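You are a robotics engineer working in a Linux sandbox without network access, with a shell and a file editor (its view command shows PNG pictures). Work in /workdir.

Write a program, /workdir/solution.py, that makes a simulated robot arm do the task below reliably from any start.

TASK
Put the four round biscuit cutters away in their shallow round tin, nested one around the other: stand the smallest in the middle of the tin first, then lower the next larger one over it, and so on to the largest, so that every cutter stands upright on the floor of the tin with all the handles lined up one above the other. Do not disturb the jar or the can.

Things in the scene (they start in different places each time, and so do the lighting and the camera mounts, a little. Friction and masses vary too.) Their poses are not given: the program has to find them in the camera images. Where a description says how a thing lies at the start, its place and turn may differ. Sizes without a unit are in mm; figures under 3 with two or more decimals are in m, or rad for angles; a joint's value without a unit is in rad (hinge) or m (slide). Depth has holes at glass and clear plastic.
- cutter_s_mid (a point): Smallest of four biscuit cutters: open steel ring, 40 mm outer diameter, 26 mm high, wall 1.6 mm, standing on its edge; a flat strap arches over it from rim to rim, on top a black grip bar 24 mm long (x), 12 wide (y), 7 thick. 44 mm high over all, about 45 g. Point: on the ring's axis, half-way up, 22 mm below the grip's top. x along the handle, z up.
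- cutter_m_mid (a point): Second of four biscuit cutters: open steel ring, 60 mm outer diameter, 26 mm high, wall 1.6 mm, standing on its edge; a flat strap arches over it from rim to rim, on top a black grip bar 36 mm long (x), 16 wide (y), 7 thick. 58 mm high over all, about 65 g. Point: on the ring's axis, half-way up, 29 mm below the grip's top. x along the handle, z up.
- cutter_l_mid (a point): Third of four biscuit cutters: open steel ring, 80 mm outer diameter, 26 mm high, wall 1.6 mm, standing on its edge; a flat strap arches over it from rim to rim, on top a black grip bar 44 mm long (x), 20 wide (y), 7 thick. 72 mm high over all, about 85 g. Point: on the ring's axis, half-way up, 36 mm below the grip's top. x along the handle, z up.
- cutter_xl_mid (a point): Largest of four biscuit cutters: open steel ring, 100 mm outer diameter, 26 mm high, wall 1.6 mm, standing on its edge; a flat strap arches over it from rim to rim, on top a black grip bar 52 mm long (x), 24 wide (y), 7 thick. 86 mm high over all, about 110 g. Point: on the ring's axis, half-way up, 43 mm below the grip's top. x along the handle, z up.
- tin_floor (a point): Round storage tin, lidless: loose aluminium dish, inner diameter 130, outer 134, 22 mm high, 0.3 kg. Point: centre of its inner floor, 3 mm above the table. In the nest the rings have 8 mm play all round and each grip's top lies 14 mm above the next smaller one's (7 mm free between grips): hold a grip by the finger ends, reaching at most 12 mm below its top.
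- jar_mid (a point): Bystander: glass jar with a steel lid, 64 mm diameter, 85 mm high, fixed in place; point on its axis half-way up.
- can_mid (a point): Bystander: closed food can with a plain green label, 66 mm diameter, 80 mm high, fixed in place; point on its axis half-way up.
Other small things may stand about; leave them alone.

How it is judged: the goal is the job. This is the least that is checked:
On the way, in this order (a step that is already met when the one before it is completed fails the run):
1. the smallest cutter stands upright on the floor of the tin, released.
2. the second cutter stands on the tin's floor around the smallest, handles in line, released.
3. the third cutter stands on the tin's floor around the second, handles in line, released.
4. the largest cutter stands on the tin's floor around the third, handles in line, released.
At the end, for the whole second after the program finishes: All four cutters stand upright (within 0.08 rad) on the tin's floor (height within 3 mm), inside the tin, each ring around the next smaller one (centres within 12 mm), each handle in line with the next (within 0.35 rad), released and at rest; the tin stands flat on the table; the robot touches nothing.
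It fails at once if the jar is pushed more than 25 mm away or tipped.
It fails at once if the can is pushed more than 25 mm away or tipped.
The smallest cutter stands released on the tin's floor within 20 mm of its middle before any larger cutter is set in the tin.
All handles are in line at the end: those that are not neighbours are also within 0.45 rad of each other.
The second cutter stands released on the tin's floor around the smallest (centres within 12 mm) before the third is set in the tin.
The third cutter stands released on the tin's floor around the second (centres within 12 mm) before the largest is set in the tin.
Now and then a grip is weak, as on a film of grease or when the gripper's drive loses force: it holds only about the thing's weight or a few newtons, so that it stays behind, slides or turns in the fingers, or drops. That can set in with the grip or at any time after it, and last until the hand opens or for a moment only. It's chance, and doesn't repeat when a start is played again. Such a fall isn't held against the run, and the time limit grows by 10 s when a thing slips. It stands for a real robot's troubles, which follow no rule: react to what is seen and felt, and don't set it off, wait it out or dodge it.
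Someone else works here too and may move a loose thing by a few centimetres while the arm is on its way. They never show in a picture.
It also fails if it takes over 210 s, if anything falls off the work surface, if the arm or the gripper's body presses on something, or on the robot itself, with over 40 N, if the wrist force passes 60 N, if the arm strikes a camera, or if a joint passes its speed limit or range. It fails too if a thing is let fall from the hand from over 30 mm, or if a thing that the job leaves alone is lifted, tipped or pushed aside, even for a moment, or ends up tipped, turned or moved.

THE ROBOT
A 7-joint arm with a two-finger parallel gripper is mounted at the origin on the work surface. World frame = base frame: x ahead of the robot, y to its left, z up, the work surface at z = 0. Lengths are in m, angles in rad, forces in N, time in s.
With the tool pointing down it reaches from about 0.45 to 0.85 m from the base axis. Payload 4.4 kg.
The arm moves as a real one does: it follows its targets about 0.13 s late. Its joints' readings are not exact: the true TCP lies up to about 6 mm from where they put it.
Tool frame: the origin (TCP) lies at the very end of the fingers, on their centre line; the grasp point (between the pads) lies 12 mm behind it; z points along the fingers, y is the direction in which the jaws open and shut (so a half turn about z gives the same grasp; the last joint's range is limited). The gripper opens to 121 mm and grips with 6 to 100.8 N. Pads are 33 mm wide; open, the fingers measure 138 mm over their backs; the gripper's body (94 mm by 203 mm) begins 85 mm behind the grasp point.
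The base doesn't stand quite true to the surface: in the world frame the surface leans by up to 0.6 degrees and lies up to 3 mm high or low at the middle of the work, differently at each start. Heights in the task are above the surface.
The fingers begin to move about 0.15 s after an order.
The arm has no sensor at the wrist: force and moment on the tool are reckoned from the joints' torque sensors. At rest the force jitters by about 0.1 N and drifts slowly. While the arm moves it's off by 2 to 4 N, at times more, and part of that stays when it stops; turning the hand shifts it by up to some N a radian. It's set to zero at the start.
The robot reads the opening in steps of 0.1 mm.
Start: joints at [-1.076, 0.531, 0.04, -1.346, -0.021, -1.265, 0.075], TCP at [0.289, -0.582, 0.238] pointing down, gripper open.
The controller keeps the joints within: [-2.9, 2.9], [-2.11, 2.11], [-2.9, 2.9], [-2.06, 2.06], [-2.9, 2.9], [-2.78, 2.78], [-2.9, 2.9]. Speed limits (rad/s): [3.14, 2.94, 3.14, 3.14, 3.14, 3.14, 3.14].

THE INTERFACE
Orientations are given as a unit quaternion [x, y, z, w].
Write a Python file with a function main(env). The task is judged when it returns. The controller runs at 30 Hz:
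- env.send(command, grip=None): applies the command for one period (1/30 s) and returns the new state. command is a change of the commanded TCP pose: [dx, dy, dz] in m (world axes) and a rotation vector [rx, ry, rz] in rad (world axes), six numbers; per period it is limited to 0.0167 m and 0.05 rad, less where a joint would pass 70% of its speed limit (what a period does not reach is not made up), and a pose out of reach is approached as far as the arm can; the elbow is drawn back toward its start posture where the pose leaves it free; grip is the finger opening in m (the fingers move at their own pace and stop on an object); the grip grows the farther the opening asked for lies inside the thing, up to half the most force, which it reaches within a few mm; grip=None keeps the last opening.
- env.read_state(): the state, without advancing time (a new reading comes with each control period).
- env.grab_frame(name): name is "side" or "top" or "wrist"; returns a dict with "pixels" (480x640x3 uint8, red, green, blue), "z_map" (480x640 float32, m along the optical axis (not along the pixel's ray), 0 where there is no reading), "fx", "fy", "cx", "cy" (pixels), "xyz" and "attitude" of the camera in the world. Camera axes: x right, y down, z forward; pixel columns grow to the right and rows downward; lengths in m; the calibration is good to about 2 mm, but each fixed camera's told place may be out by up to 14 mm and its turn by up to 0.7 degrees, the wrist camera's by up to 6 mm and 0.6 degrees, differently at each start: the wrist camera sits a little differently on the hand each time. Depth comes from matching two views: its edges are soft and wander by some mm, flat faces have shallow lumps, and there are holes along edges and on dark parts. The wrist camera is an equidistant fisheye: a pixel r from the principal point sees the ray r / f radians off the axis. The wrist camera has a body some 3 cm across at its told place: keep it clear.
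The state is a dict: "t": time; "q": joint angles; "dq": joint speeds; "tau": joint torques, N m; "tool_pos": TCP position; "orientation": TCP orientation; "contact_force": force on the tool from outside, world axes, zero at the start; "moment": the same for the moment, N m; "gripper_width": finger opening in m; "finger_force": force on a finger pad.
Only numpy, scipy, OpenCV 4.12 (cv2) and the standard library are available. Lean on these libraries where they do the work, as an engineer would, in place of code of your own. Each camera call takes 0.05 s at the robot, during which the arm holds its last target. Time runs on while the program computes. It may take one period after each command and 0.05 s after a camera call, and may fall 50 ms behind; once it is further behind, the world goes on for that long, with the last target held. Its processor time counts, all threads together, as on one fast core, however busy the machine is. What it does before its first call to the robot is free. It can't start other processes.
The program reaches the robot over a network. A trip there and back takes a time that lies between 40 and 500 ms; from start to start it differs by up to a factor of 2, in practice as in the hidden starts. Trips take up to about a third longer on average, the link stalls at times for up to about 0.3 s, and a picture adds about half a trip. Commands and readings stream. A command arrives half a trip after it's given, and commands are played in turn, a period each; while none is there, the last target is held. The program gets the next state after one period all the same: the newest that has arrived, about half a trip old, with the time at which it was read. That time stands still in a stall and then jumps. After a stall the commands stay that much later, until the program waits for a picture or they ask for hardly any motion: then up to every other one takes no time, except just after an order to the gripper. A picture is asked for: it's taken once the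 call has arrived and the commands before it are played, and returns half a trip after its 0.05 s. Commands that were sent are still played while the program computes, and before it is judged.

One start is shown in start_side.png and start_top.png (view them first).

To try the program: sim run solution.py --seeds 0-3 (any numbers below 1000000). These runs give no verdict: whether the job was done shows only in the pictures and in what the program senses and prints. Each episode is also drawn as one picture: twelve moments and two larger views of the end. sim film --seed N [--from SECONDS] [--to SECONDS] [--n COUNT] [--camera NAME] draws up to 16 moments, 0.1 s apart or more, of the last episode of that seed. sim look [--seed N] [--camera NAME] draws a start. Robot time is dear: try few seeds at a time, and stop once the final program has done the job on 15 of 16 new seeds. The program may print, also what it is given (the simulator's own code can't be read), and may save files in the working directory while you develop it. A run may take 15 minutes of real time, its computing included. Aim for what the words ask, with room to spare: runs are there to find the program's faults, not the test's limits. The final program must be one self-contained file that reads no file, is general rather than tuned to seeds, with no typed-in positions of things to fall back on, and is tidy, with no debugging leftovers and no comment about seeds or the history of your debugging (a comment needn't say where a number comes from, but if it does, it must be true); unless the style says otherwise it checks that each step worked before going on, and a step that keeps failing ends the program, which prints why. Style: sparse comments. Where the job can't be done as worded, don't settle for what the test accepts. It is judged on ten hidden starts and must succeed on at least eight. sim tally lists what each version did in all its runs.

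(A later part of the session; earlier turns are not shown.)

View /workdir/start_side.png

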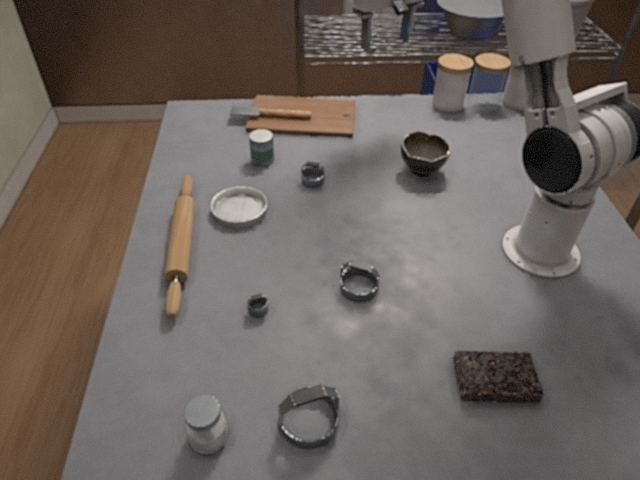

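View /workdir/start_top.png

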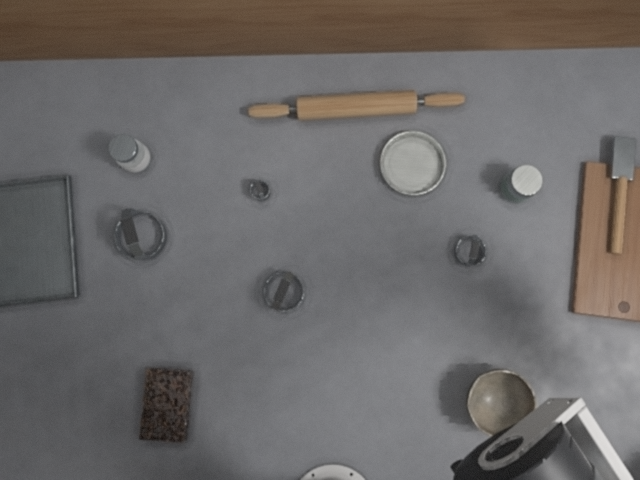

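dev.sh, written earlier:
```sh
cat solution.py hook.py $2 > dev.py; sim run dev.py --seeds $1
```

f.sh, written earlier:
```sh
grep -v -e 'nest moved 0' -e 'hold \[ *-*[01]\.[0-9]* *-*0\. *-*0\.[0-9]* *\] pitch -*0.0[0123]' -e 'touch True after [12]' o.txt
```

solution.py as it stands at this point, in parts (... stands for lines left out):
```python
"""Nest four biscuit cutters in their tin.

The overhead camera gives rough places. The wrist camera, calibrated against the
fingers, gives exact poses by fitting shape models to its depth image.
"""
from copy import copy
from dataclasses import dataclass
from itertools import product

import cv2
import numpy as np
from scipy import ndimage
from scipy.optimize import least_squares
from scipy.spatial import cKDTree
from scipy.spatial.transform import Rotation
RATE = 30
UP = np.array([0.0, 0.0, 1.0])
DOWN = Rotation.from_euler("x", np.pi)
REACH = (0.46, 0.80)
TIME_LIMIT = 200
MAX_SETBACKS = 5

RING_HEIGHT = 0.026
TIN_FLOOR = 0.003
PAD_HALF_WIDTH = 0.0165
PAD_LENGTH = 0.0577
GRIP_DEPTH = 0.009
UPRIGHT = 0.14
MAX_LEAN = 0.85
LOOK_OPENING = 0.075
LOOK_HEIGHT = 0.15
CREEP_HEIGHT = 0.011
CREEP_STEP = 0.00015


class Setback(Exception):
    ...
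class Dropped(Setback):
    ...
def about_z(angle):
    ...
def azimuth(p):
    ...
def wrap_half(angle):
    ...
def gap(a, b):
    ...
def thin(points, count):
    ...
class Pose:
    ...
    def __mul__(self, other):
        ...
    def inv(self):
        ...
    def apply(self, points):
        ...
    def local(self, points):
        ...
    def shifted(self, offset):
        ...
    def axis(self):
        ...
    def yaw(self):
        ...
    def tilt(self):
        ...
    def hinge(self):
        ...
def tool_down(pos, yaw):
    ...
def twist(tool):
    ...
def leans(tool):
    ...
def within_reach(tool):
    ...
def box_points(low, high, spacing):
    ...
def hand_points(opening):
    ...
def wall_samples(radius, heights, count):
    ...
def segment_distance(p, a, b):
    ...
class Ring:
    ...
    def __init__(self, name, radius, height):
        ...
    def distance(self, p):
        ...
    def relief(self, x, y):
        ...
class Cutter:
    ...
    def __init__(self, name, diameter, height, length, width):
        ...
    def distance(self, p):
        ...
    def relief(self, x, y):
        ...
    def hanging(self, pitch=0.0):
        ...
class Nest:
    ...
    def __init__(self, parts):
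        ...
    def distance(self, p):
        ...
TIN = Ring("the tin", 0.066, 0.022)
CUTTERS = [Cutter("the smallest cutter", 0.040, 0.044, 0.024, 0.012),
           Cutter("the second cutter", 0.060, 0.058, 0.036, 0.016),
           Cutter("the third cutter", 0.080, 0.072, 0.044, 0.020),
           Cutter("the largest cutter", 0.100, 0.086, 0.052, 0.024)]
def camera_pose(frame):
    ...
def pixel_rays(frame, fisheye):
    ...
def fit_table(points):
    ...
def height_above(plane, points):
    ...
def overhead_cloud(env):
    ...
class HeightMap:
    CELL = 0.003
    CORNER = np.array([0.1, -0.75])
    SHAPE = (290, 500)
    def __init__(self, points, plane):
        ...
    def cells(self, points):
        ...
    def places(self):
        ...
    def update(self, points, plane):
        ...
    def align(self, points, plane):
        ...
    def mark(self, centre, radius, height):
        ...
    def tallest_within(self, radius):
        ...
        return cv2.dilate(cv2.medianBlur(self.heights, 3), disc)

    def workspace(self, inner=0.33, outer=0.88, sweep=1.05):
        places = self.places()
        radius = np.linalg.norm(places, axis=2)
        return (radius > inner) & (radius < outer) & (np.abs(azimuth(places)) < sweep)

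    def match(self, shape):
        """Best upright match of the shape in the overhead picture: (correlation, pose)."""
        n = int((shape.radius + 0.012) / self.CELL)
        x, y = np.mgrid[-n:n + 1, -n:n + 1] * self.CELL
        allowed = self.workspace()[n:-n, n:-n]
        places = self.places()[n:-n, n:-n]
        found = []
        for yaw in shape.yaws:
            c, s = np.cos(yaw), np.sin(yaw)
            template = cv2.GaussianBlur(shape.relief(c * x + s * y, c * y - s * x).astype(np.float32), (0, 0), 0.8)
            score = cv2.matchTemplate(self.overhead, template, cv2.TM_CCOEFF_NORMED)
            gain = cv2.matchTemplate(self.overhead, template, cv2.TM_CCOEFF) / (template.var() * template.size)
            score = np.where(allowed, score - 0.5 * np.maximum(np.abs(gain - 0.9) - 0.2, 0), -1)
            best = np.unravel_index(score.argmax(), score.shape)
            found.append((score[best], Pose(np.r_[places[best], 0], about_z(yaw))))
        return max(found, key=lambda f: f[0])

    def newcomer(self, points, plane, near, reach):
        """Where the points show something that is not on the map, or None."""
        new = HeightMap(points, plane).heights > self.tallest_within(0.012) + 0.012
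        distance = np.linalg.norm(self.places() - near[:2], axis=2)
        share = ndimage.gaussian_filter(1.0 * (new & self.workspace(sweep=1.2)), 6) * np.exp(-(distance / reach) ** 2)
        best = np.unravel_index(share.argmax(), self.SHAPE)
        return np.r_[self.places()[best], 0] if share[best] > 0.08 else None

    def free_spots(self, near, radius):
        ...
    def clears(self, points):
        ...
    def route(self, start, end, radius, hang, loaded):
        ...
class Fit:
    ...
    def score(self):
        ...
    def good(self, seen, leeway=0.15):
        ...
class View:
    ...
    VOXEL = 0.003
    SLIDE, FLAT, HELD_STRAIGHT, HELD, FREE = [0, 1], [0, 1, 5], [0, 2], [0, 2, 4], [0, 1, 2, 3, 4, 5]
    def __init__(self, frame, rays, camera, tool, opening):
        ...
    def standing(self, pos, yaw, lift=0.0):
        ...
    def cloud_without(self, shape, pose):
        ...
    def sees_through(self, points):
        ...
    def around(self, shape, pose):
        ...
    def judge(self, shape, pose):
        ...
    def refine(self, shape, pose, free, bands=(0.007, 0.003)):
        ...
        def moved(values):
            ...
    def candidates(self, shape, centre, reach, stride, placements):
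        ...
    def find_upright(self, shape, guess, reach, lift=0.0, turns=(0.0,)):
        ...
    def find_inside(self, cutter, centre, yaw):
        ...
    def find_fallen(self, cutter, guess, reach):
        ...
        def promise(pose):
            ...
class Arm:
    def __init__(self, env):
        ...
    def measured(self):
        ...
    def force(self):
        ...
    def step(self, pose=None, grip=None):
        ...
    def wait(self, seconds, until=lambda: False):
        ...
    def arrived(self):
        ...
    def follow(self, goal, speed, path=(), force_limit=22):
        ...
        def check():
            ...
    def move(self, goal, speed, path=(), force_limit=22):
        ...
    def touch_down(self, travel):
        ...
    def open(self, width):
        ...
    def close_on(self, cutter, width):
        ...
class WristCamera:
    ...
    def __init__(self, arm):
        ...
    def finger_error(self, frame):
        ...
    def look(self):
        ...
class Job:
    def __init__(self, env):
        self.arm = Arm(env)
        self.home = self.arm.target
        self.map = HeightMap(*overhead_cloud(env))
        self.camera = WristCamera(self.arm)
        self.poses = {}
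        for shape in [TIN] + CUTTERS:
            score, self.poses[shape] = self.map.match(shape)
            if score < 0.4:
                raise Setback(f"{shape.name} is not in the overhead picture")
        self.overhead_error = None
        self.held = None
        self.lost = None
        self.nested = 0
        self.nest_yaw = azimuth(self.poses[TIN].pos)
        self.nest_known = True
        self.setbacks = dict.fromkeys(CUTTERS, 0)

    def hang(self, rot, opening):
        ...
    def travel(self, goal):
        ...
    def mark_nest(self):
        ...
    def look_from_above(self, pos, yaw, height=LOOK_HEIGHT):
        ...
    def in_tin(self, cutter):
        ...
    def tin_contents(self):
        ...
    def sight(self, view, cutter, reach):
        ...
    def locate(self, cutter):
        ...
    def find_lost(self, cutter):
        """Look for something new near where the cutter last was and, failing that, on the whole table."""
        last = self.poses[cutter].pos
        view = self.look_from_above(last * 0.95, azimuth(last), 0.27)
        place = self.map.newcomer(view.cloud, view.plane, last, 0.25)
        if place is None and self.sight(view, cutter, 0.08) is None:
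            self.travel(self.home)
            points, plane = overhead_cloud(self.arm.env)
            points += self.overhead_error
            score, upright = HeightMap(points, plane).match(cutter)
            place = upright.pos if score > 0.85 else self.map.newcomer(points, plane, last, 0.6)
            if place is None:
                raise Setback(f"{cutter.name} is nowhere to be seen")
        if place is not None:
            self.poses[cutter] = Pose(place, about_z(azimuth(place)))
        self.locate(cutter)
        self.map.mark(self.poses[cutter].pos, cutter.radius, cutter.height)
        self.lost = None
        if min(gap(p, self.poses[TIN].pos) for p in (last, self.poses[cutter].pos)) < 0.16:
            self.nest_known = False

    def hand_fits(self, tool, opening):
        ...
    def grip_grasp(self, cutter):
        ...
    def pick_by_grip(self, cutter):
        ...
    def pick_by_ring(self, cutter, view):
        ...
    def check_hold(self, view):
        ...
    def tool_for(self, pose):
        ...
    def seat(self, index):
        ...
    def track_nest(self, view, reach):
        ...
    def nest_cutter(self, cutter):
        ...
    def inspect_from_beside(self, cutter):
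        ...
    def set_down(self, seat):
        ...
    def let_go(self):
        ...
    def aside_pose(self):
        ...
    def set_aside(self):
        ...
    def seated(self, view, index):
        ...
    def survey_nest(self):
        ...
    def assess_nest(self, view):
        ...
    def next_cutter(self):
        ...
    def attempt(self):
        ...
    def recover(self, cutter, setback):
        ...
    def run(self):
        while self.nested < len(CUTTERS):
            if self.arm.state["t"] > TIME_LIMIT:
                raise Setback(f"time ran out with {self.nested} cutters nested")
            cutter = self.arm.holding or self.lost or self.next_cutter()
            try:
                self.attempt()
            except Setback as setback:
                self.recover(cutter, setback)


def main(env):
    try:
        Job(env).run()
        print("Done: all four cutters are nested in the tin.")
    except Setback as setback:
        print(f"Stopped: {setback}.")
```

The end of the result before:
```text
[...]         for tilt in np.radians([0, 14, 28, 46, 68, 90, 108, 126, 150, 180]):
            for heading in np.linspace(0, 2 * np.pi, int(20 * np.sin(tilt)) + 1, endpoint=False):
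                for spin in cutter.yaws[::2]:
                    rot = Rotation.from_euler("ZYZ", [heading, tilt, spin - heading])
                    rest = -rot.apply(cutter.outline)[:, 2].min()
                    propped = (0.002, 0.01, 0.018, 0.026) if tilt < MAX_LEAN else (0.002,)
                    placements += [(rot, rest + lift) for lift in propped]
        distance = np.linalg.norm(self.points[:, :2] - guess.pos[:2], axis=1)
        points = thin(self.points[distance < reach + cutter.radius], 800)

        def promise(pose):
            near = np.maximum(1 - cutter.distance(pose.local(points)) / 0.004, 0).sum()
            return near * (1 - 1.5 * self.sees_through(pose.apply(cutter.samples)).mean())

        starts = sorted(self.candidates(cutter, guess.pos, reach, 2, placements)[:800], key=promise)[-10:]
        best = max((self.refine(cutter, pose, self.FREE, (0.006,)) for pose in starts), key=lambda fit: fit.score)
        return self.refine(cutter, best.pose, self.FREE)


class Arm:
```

```bash
cd /workdir; python3 - <<'E'
s=open('solution.py').read()
def rep(a,b):
    global s
    assert s.count(a)==1,a
    s=s.replace(a,b)
def between(a,b,new):
    global s
    i=s.index(a);j=s.index(b,i);s=s[:i]+new+s[j:]
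between("    def match(self","    def newcomer",'''    def matches(self, shape, count):
        """Best upright matches of the shape in the overhead picture, as (score, pose)."""
        n = int((shape.radius + 0.012) / self.CELL)
        x, y = np.mgrid[-n:n + 1, -n:n + 1] * self.CELL
        disc = np.hypot(x, y) <= n * self.CELL
        mean, square = (cv2.filter2D(self.overhead ** k, -1, disc / disc.sum()) for k in (1, 2))
        spread = np.sqrt(np.maximum(square - mean ** 2, 1e-7))
        scores = []
        for yaw in shape.yaws:
            c, s = np.cos(yaw), np.sin(yaw)
            template = cv2.GaussianBlur(shape.relief(c * x + s * y, c * y - s * x), (0, 0), 0.8)
            template = disc * (template - template[disc].mean())
            gain = cv2.filter2D(self.overhead, -1, template / np.sum(template ** 2))
            correlation = gain * template[disc].std() / spread
            scores.append(correlation - 0.5 * np.maximum(np.abs(gain - 0.9) - 0.2, 0))
        score, places, found = np.max(scores, axis=0) * self.workspace(), self.places(), []
        for _ in range(count):
            best = np.unravel_index(score.argmax(), self.SHAPE)
            yaw = shape.yaws[np.argmax([layer[best] for layer in scores])]
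            found.append((score[best], Pose(np.r_[places[best], 0], about_z(yaw))))
            score[np.linalg.norm(places - places[best], axis=2) < 0.06] = 0
        return found

    def layout(self):
        """Rough poses of the tin and the cutters: the best set of matches in which no two share a place."""
        shapes = [TIN] + CUTTERS
        sets = [found for found in product(*(self.matches(shape, 4) for shape in shapes))
                if all(gap(a.pos, b.pos) > 0.045 for (_, a), (_, b) in combinations(found, 2))]
        best = max(sets, key=lambda found: sum(score for score, _ in found), default=[(0, None)])
        for shape, (score, _) in zip(shapes, best):
            if score < 0.4:
                raise Setback(f"{shape.name} is not in the overhead picture")
        return {shape: pose for shape, (_, pose) in zip(shapes, best)}

''')
rep("import product","import combinations, product")
between("        self.poses = {}\n","        self.overhead_error = None","        self.poses = self.map.layout()\n")
rep("HeightMap(points, plane).match(cutter)","HeightMap(points, plane).matches(cutter, 1)[0]")
rep("place = upright.pos if score > 0.85 else self.map.newcomer(points, plane, last, 0.6)",
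    "place = self.map.newcomer(points, plane, last, 0.6)\n            if place is None and score > 0.85:\n                place = upright.pos")
rep("UPRIGHT = 0.14\n","UPRIGHT = 0.14  # a fitted tilt below this counts as standing\n")
rep("MAX_LEAN = 0.85\n","MAX_LEAN = 0.85  # of the hand, from the vertical\n")
open('solution.py','w').write(s)
E
(cat solution.py; cat <<'E'
def main(env):
    j=Job(env);o=[]
    for sh in [TIN]+CUTTERS:
        m=j.map.matches(sh,2);p=j.poses[sh]
        o.append(f"{m[0][0]:.2f}/{m[1][0]:.2f} r{np.hypot(*p.pos[:2]):.2f} a{azimuth(p.pos):+.2f}")
    print(' | '.join(o))
E
) > dump.py; sim run dump.py --seeds 101-104 | grep -e '|' -e Err -e Trace -e seed
```

```text
seed 101: ran (5.42 s, 2.89 s of it while the program computed)
    0.82/0.24 r0.66 a-0.42 | 0.92/0.80 r0.57 a+0.35 | 0.96/0.85 r0.47 a-0.57 | 0.96/0.89 r0.55 a+0.55 | 0.97/0.82 r0.58 a+0.09
seed 102: ran (5.29 s, 2.67 s of it while the program computed)
    0.83/0.25 r0.54 a-0.18 | 0.92/0.74 r0.64 a+0.37 | 0.88/0.87 r0.68 a+0.50 | 0.96/0.88 r0.70 a-0.15 | 0.94/0.80 r0.51 a-0.72
seed 103: ran (5.28 s, 2.95 s of it while the program computed)
    0.80/0.23 r0.66 a+0.28 | 0.94/0.76 r0.42 a-0.42 | 0.98/0.86 r0.46 a+0.03 | 0.93/0.89 r0.56 a+0.60 | 0.95/0.76 r0.63 a-0.08
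seed 104: ran (5.34 s, 2.91 s of it while the program computed)
    0.86/0.24 r0.47 a+0.10 | 0.95/0.78 r0.55 a-0.19 | 0.91/0.85 r0.57 a+0.76 | 0.92/0.91 r0.62 a-0.56 | 0.96/0.78 r0.59 a+0.44
seed 101 drawn, picture: /workdir/pics/film_59_101.png
seed 102 drawn, picture: /workdir/pics/film_59_102.png
seed 103 drawn, picture: /workdir/pics/film_59_103.png
seed 104 drawn, picture: /workdir/pics/film_59_104.png
```

```bash
cd /workdir; python3 - <<'E'
s=open('solution.py').read()
def rep(a,b):
    global s
    assert s.count(a)==1,a
    s=s.replace(a,b)
rep("cv2.filter2D(self.overhead, -1, template / np.sum(template ** 2))","cv2.filter2D(self.overhead, -1, np.float32(template / np.sum(template ** 2)))")
rep("correlation = gain * template[disc].std() / spread","correlation = gain * float(template[disc].std()) / spread")
rep('''                self.recover(cutter, setback)
''','''                self.recover(cutter, setback)
        poses = [self.poses[cutter] for cutter in CUTTERS]
        offset = max(gap(a.pos, b.pos) for a, b in zip([self.poses[TIN]] + poses, poses))
        turn = max(abs(wrap_half(a.yaw - b.yaw)) for a, b in combinations(poses, 2))
        print(f"Done: four cutters nested, rings within {1000 * offset:.1f} mm, handles within {turn:.2f} rad.")
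''')
rep('''        print("Done: all four cutters are nested in the tin.")
''','')
open('solution.py','w').write(s)
E
awk 'length>120{print FILENAME": "FNR}' solution.py; md5sum solution.py; sim run solution.py --seeds 200-207
```

```text
0abf5252518b42f95599f257d642a39a  solution.py
seed 200: ran (82.41 s, 2.73 s of it while the program computed)
  peaks (forces smoothed over 0.04 s; joint_speed as a share of its limit): {'wrist_N': 20.72, 'joint_speed': 0.33}
  printed:
    Done: four cutters nested, rings within 1.4 mm, handles within 0.01 rad.
seed 201: ran (84.08 s, 2.34 s of it while the program computed)
  peaks (forces smoothed over 0.04 s; joint_speed as a share of its limit): {'wrist_N': 13.39, 'joint_speed': 0.16}
  printed:
    Done: four cutters nested, rings within 1.5 mm, handles within 0.02 rad.
seed 202: ran (79.68 s, 2.4 s of it while the program computed)
  peaks (forces smoothed over 0.04 s; joint_speed as a share of its limit): {'wrist_N': 10.1, 'joint_speed': 0.22}
  printed:
    Done: four cutters nested, rings within 0.8 mm, handles within 0.01 rad.
seed 203: ran (101.27 s, 2.55 s of it while the program computed)
  peaks (forces smoothed over 0.04 s; joint_speed as a share of its limit): {'wrist_N': 14.17, 'joint_speed': 0.28}; upsets: ['cutter_s was moved 23 mm at 4.7 s']
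  printed:
    32.0 s: the second cutter slipped out of the fingers
    Done: four cutters nested, rings within 0.8 mm, handles within 0.02 rad.
seed 204: ran (80.43 s, 2.52 s of it while the program computed)
  peaks (forces smoothed over 0.04 s; joint_speed as a share of its limit): {'wrist_N': 10.23, 'joint_speed': 0.27}
  printed:
    Done: four cutters nested, rings within 0.7 mm, handles within 0.02 rad.
seed 205: ran (84.63 s, 2.41 s of it while the program computed)
  peaks (forces smoothed over 0.04 s; joint_speed as a share of its limit): {'wrist_N': 18.7, 'joint_speed': 0.24}; upsets: ['cutter_s was moved 21 mm at 5.7 s']
  printed:
    Done: four cutters nested, rings within 1.6 mm, handles within 0.00 rad.
seed 206: ran (85.13 s, 2.43 s of it while the program computed)
  peaks (forces smoothed over 0.04 s; joint_speed as a share of its limit): {'wrist_N': 17.59, 'joint_speed': 0.21}; upsets: ['cutter_s was moved 22 mm at 5.2 s']
  printed:
    Done: four cutters nested, rings within 1.5 mm, handles within 0.03 rad.
seed 207: ran (94.8 s, 2.71 s of it while the program computed)
  peaks (forces smoothed over 0.04 s; joint_speed as a share of its limit): {'wrist_N': 15.36, 'joint_speed': 0.46}; upsets: ['cutter_s was moved 16 mm at 5.1 s']
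  printed:
    11.4 s: the smallest cutter slipped out of the fingers
    Done: four cutters nested, rings within 0.9 mm, handles within 0.02 rad.
seed 200 drawn, picture: /workdir/pics/film_67_200.png
seed 201 drawn, picture: /workdir/pics/film_67_201.png
seed 202 drawn, picture: /workdir/pics/film_67_202.png
seed 203 drawn, picture: /workdir/pics/film_67_203.png
seed 204 drawn, picture: /workdir/pics/film_67_204.png
seed 205 drawn, picture: /workdir/pics/film_67_205.png
seed 206 drawn, picture: /workdir/pics/film_67_206.png
seed 207 drawn, picture: /workdir/pics/film_67_207.png
8 run
```

```bash
cd /workdir; sim run solution.py --seeds 208-215; python3 - <<'E'
import cv2,glob,numpy as np
T=[]
for s in range(200,216):
    im=cv2.imread(sorted(glob.glob(f'pics/film_*_{s}.png'))[-1])[675:,:600]
    c=cv2.resize(im[150:270,240:360],None,fx=4,fy=4,interpolation=cv2.INTER_CUBIC);cv2.putText(c,str(s),(5,25),0,.9,(0,255,255),2);T.append(c)
cv2.imwrite('m.png',np.vstack([np.hstack(T[i:i+4]) for i in range(0,16,4)]))
E
```

View /workdir/m.png

```text
seed 208: ran (86.96 s, 2.52 s of it while the program computed)
  peaks (forces smoothed over 0.04 s; joint_speed as a share of its limit): {'wrist_N': 14.92, 'joint_speed': 0.21}
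  printed:
    Done: four cutters nested, rings within 1.3 mm, handles within 0.01 rad.
seed 209: ran (90.02 s, 2.72 s of it while the program computed)
  peaks (forces smoothed over 0.04 s; joint_speed as a share of its limit): {'wrist_N': 15.17, 'joint_speed': 0.26}
  printed:
    Done: four cutters nested, rings within 1.6 mm, handles within 0.01 rad.
seed 210: ran (96.11 s, 2.9 s of it while the program computed)
  peaks (forces smoothed over 0.04 s; joint_speed as a share of its limit): {'wrist_N': 12.29, 'joint_speed': 0.3}; upsets: ['cutter_s was moved 23 mm at 5.3 s']
  printed:
    71.3 s: the largest cutter slipped out of the fingers
    Done: four cutters nested, rings within 1.9 mm, handles within 0.01 rad.
seed 211: ran (90.5 s, 2.77 s of it while the program computed)
  peaks (forces smoothed over 0.04 s; joint_speed as a share of its limit): {'wrist_N': 8.99, 'joint_speed': 0.26}; upsets: ['cutter_s was moved 22 mm at 4.9 s']
  printed:
    Done: four cutters nested, rings within 0.8 mm, handles within 0.02 rad.
seed 212: ran (94.78 s, 2.66 s of it while the program computed)
  peaks (forces smoothed over 0.04 s; joint_speed as a share of its limit): {'wrist_N': 16.45, 'joint_speed': 0.49}
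  printed:
    Done: four cutters nested, rings within 1.6 mm, handles within 0.02 rad.
seed 213: ran (99.67 s, 2.61 s of it while the program computed)
  peaks (forces smoothed over 0.04 s; joint_speed as a share of its limit): {'wrist_N': 19.78, 'joint_speed': 0.24}
  printed:
    11.3 s: the smallest cutter slipped out of the fingers
    Done: four cutters nested, rings within 1.9 mm, handles within 0.02 rad.
seed 214: ran (103.07 s, 2.46 s of it while the program computed)
  peaks (forces smoothed over 0.04 s; joint_speed as a share of its limit): {'wrist_N': 21.54, 'joint_speed': 0.29}; upsets: ['cutter_s was moved 24 mm at 4.6 s']
  printed:
    33.8 s: the second cutter slipped out of the fingers
    Done: four cutters nested, rings within 1.7 mm, handles within 0.00 rad.
seed 215: ran (86.45 s, 2.19 s of it while the program computed)
  peaks (forces smoothed over 0.04 s; joint_speed as a share of its limit): {'wrist_N': 21.71, 'joint_speed': 0.17}; upsets: ['cutter_s was moved 25 mm at 3.9 s']
  printed:
    Done: four cutters nested, rings within 1.6 mm, handles within 0.01 rad.
seed 208 drawn, picture: /workdir/pics/film_75_208.png
seed 209 drawn, picture: /workdir/pics/film_75_209.png
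seed 210 drawn, picture: /workdir/pics/film_75_210.png
seed 211 drawn, picture: /workdir/pics/film_75_211.png
seed 212 drawn, picture: /workdir/pics/film_75_212.png
seed 213 drawn, picture: /workdir/pics/film_75_213.png
seed 214 drawn, picture: /workdir/pics/film_75_214.png
seed 215 drawn, picture: /workdir/pics/film_75_215.png
8 run
```

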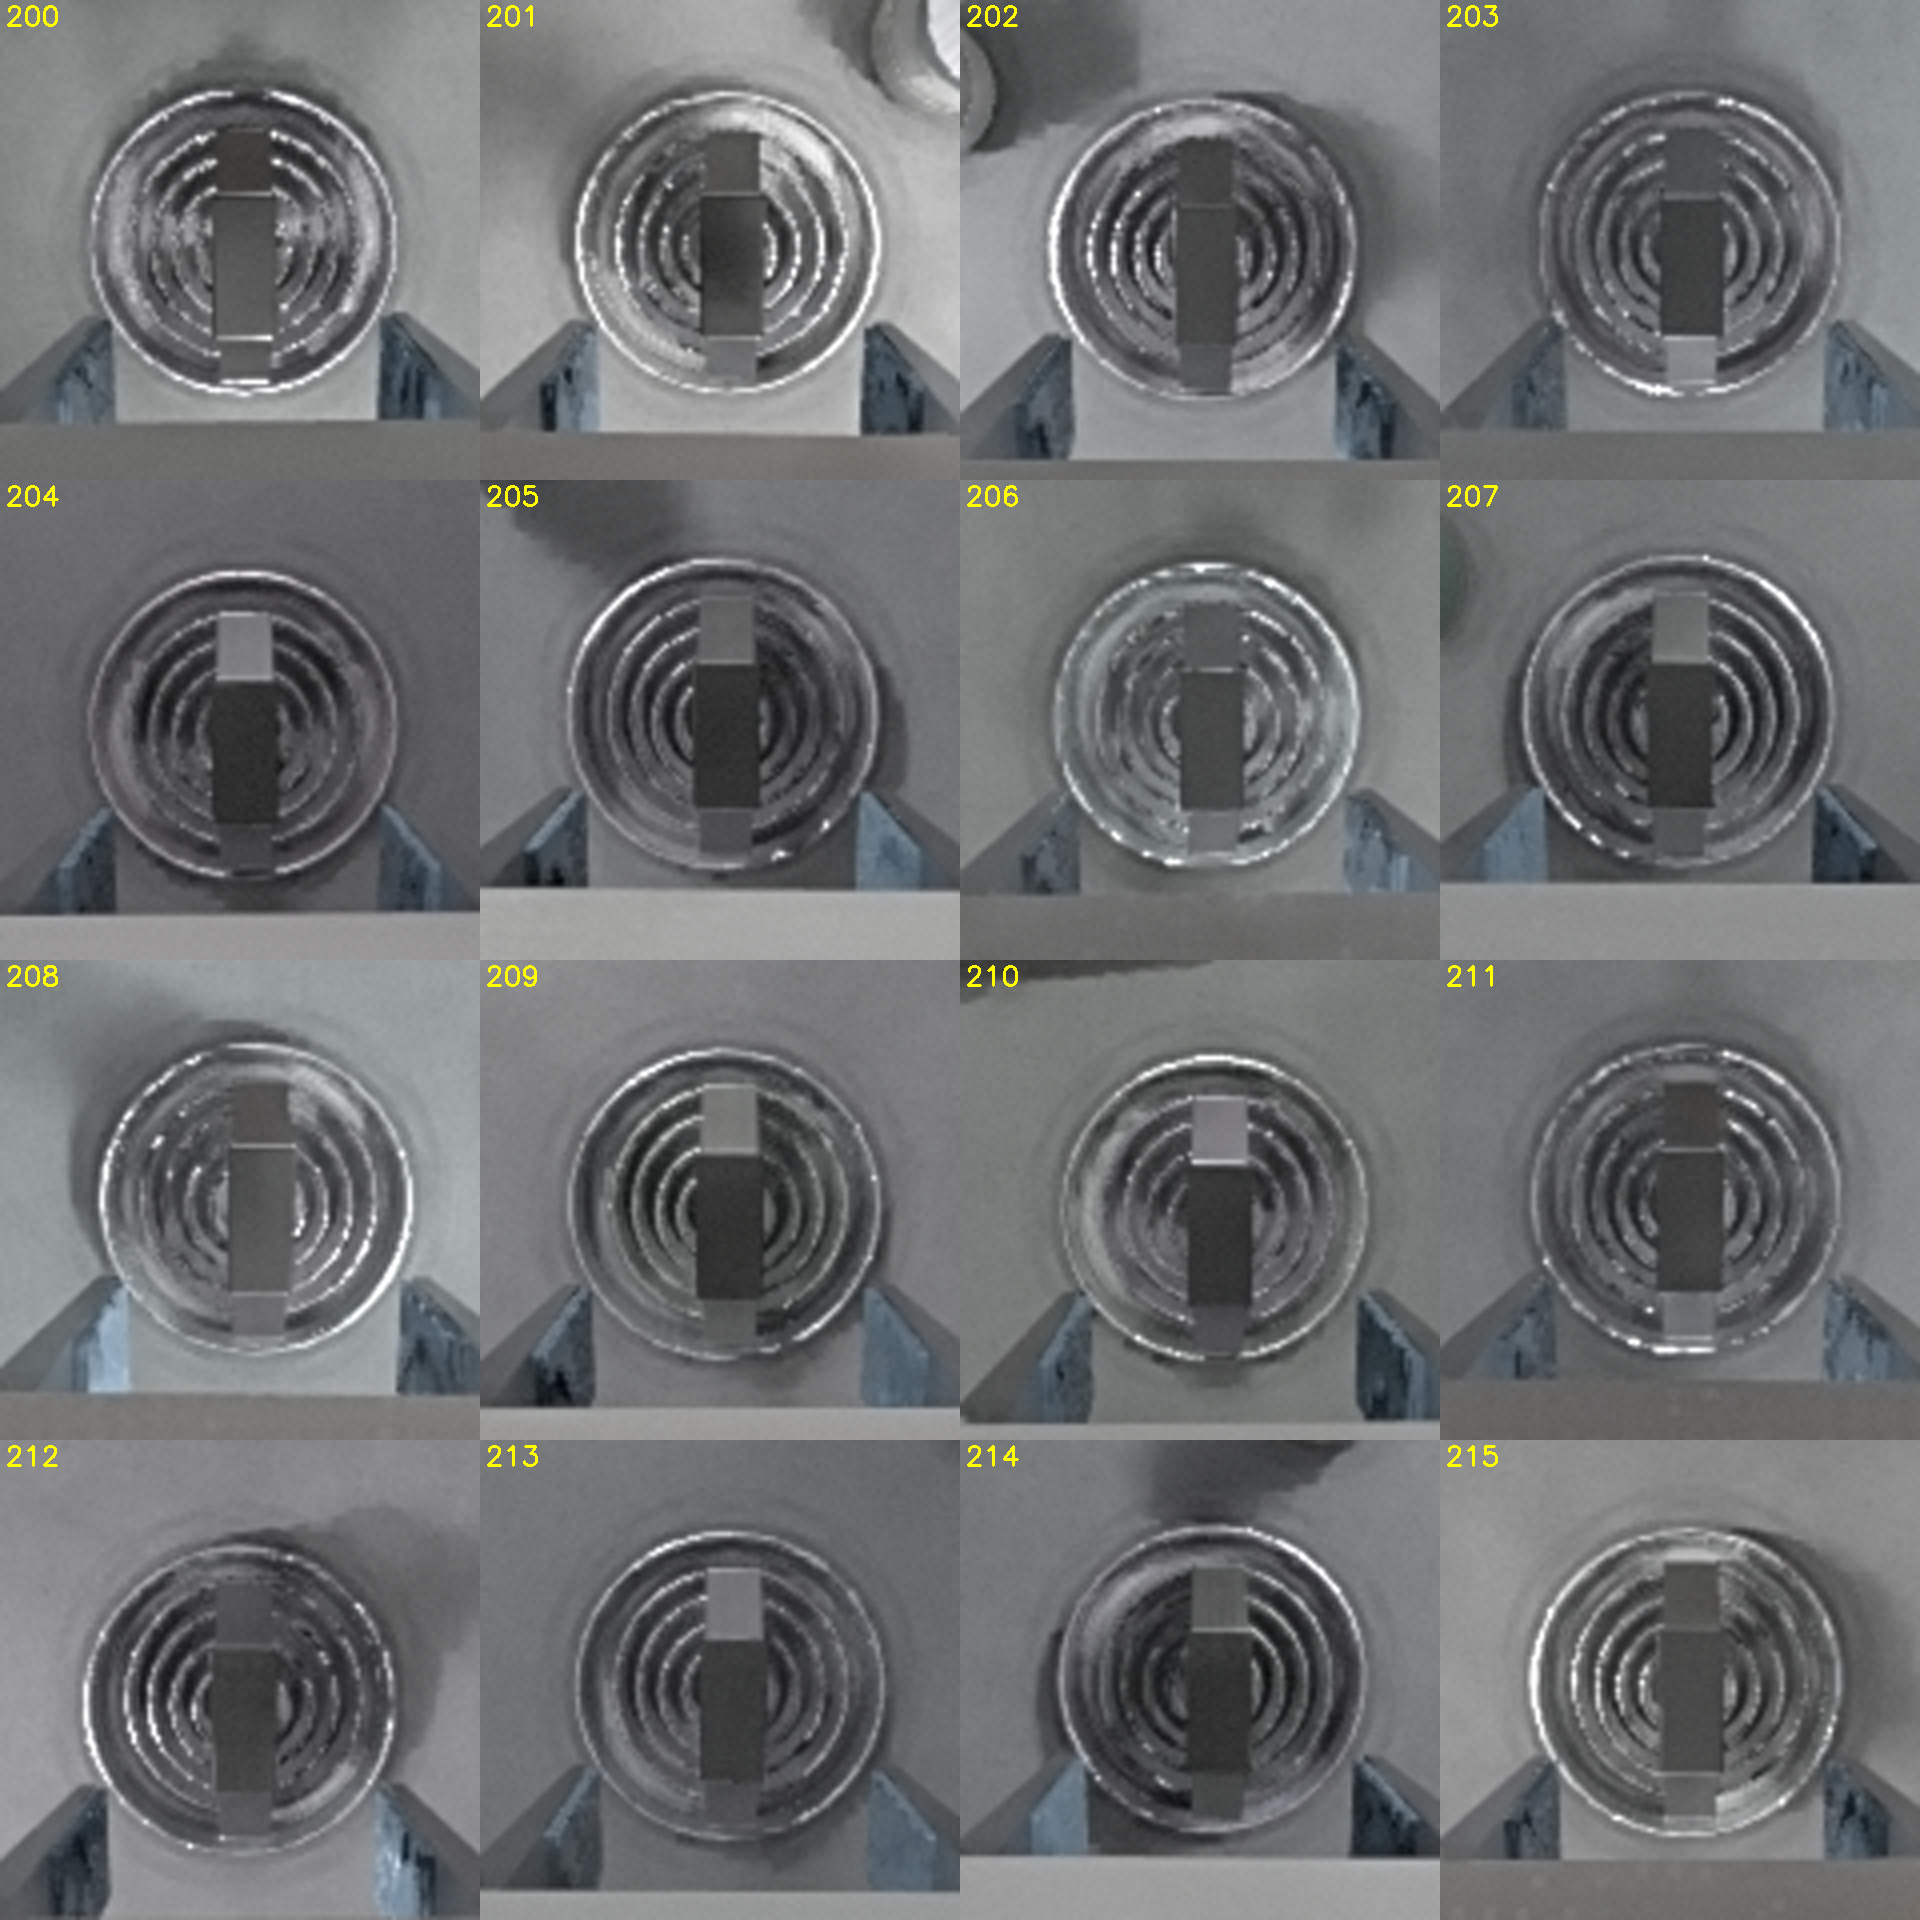

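```bash
cd /workdir; rm -rf d __pycache__ t[0-9]*.py v.py show*.py exp*.py dump.py dev.py dev.sh f.sh hook.py drop*.py o.txt p m.png m2.png; md5sum solution.py; wc -l solution.py; ls; sim tally | tail -25
```

```text
0abf5252518b42f95599f257d642a39a  solution.py
1032 solution.py
pics
solution.py
start_side.png
start_top.png
version 1, dump.py: 4 runs, on seeds 0-3; peak wrist force 0 N, highest fall 0 mm, largest shift of a thing to be left alone 0 mm
version 2, exp1.py: 1 runs, on seeds 1; peak wrist force 41 N, highest fall 0 mm, largest shift of a thing to be left alone 0 mm
version 3, exp2.py: 2 runs, on seeds 2-3; peak wrist force 14 N, highest fall 0 mm, largest shift of a thing to be left alone 0 mm
version 4, dev.py: 8 runs, on seeds 0-7; peak wrist force 14 N, highest fall 4 mm, largest shift of a thing to be left alone 0 mm
version 5, dev.py: 3 runs, on seeds 8-10; peak wrist force 7 N, highest fall 36 mm, largest shift of a thing to be left alone 0 mm
version 6, dev.py: 3 runs, on seeds 8-10; peak wrist force 20 N, highest fall 27 mm, largest shift of a thing to be left alone 0 mm
version 7, dev.py: 4 runs, on seeds 11-14; peak wrist force 31 N, highest fall 34 mm, largest shift of a thing to be left alone 0 mm
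version 8, dev.py: 3 runs, on seeds 14-16; peak wrist force 20 N, highest fall 50 mm, largest shift of a thing to be left alone 0 mm
version 9, dev.py: 3 runs, on seeds 17-19; peak wrist force 13 N, highest fall 30 mm, largest shift of a thing to be left alone 0 mm
version 10, dump.py: 24 runs, on seeds 100-123; peak wrist force 0 N, highest fall 0 mm, largest shift of a thing to be left alone 0 mm
version 11, dump.py: 4 runs, on seeds 101-104; peak wrist force 0 N, highest fall 0 mm, largest shift of a thing to be left alone 0 mm
version 12, solution.py as it stands: 16 runs, on seeds 200-215; peak wrist force 22 N, highest fall 7 mm, largest shift of a thing to be left alone 0 mm
```

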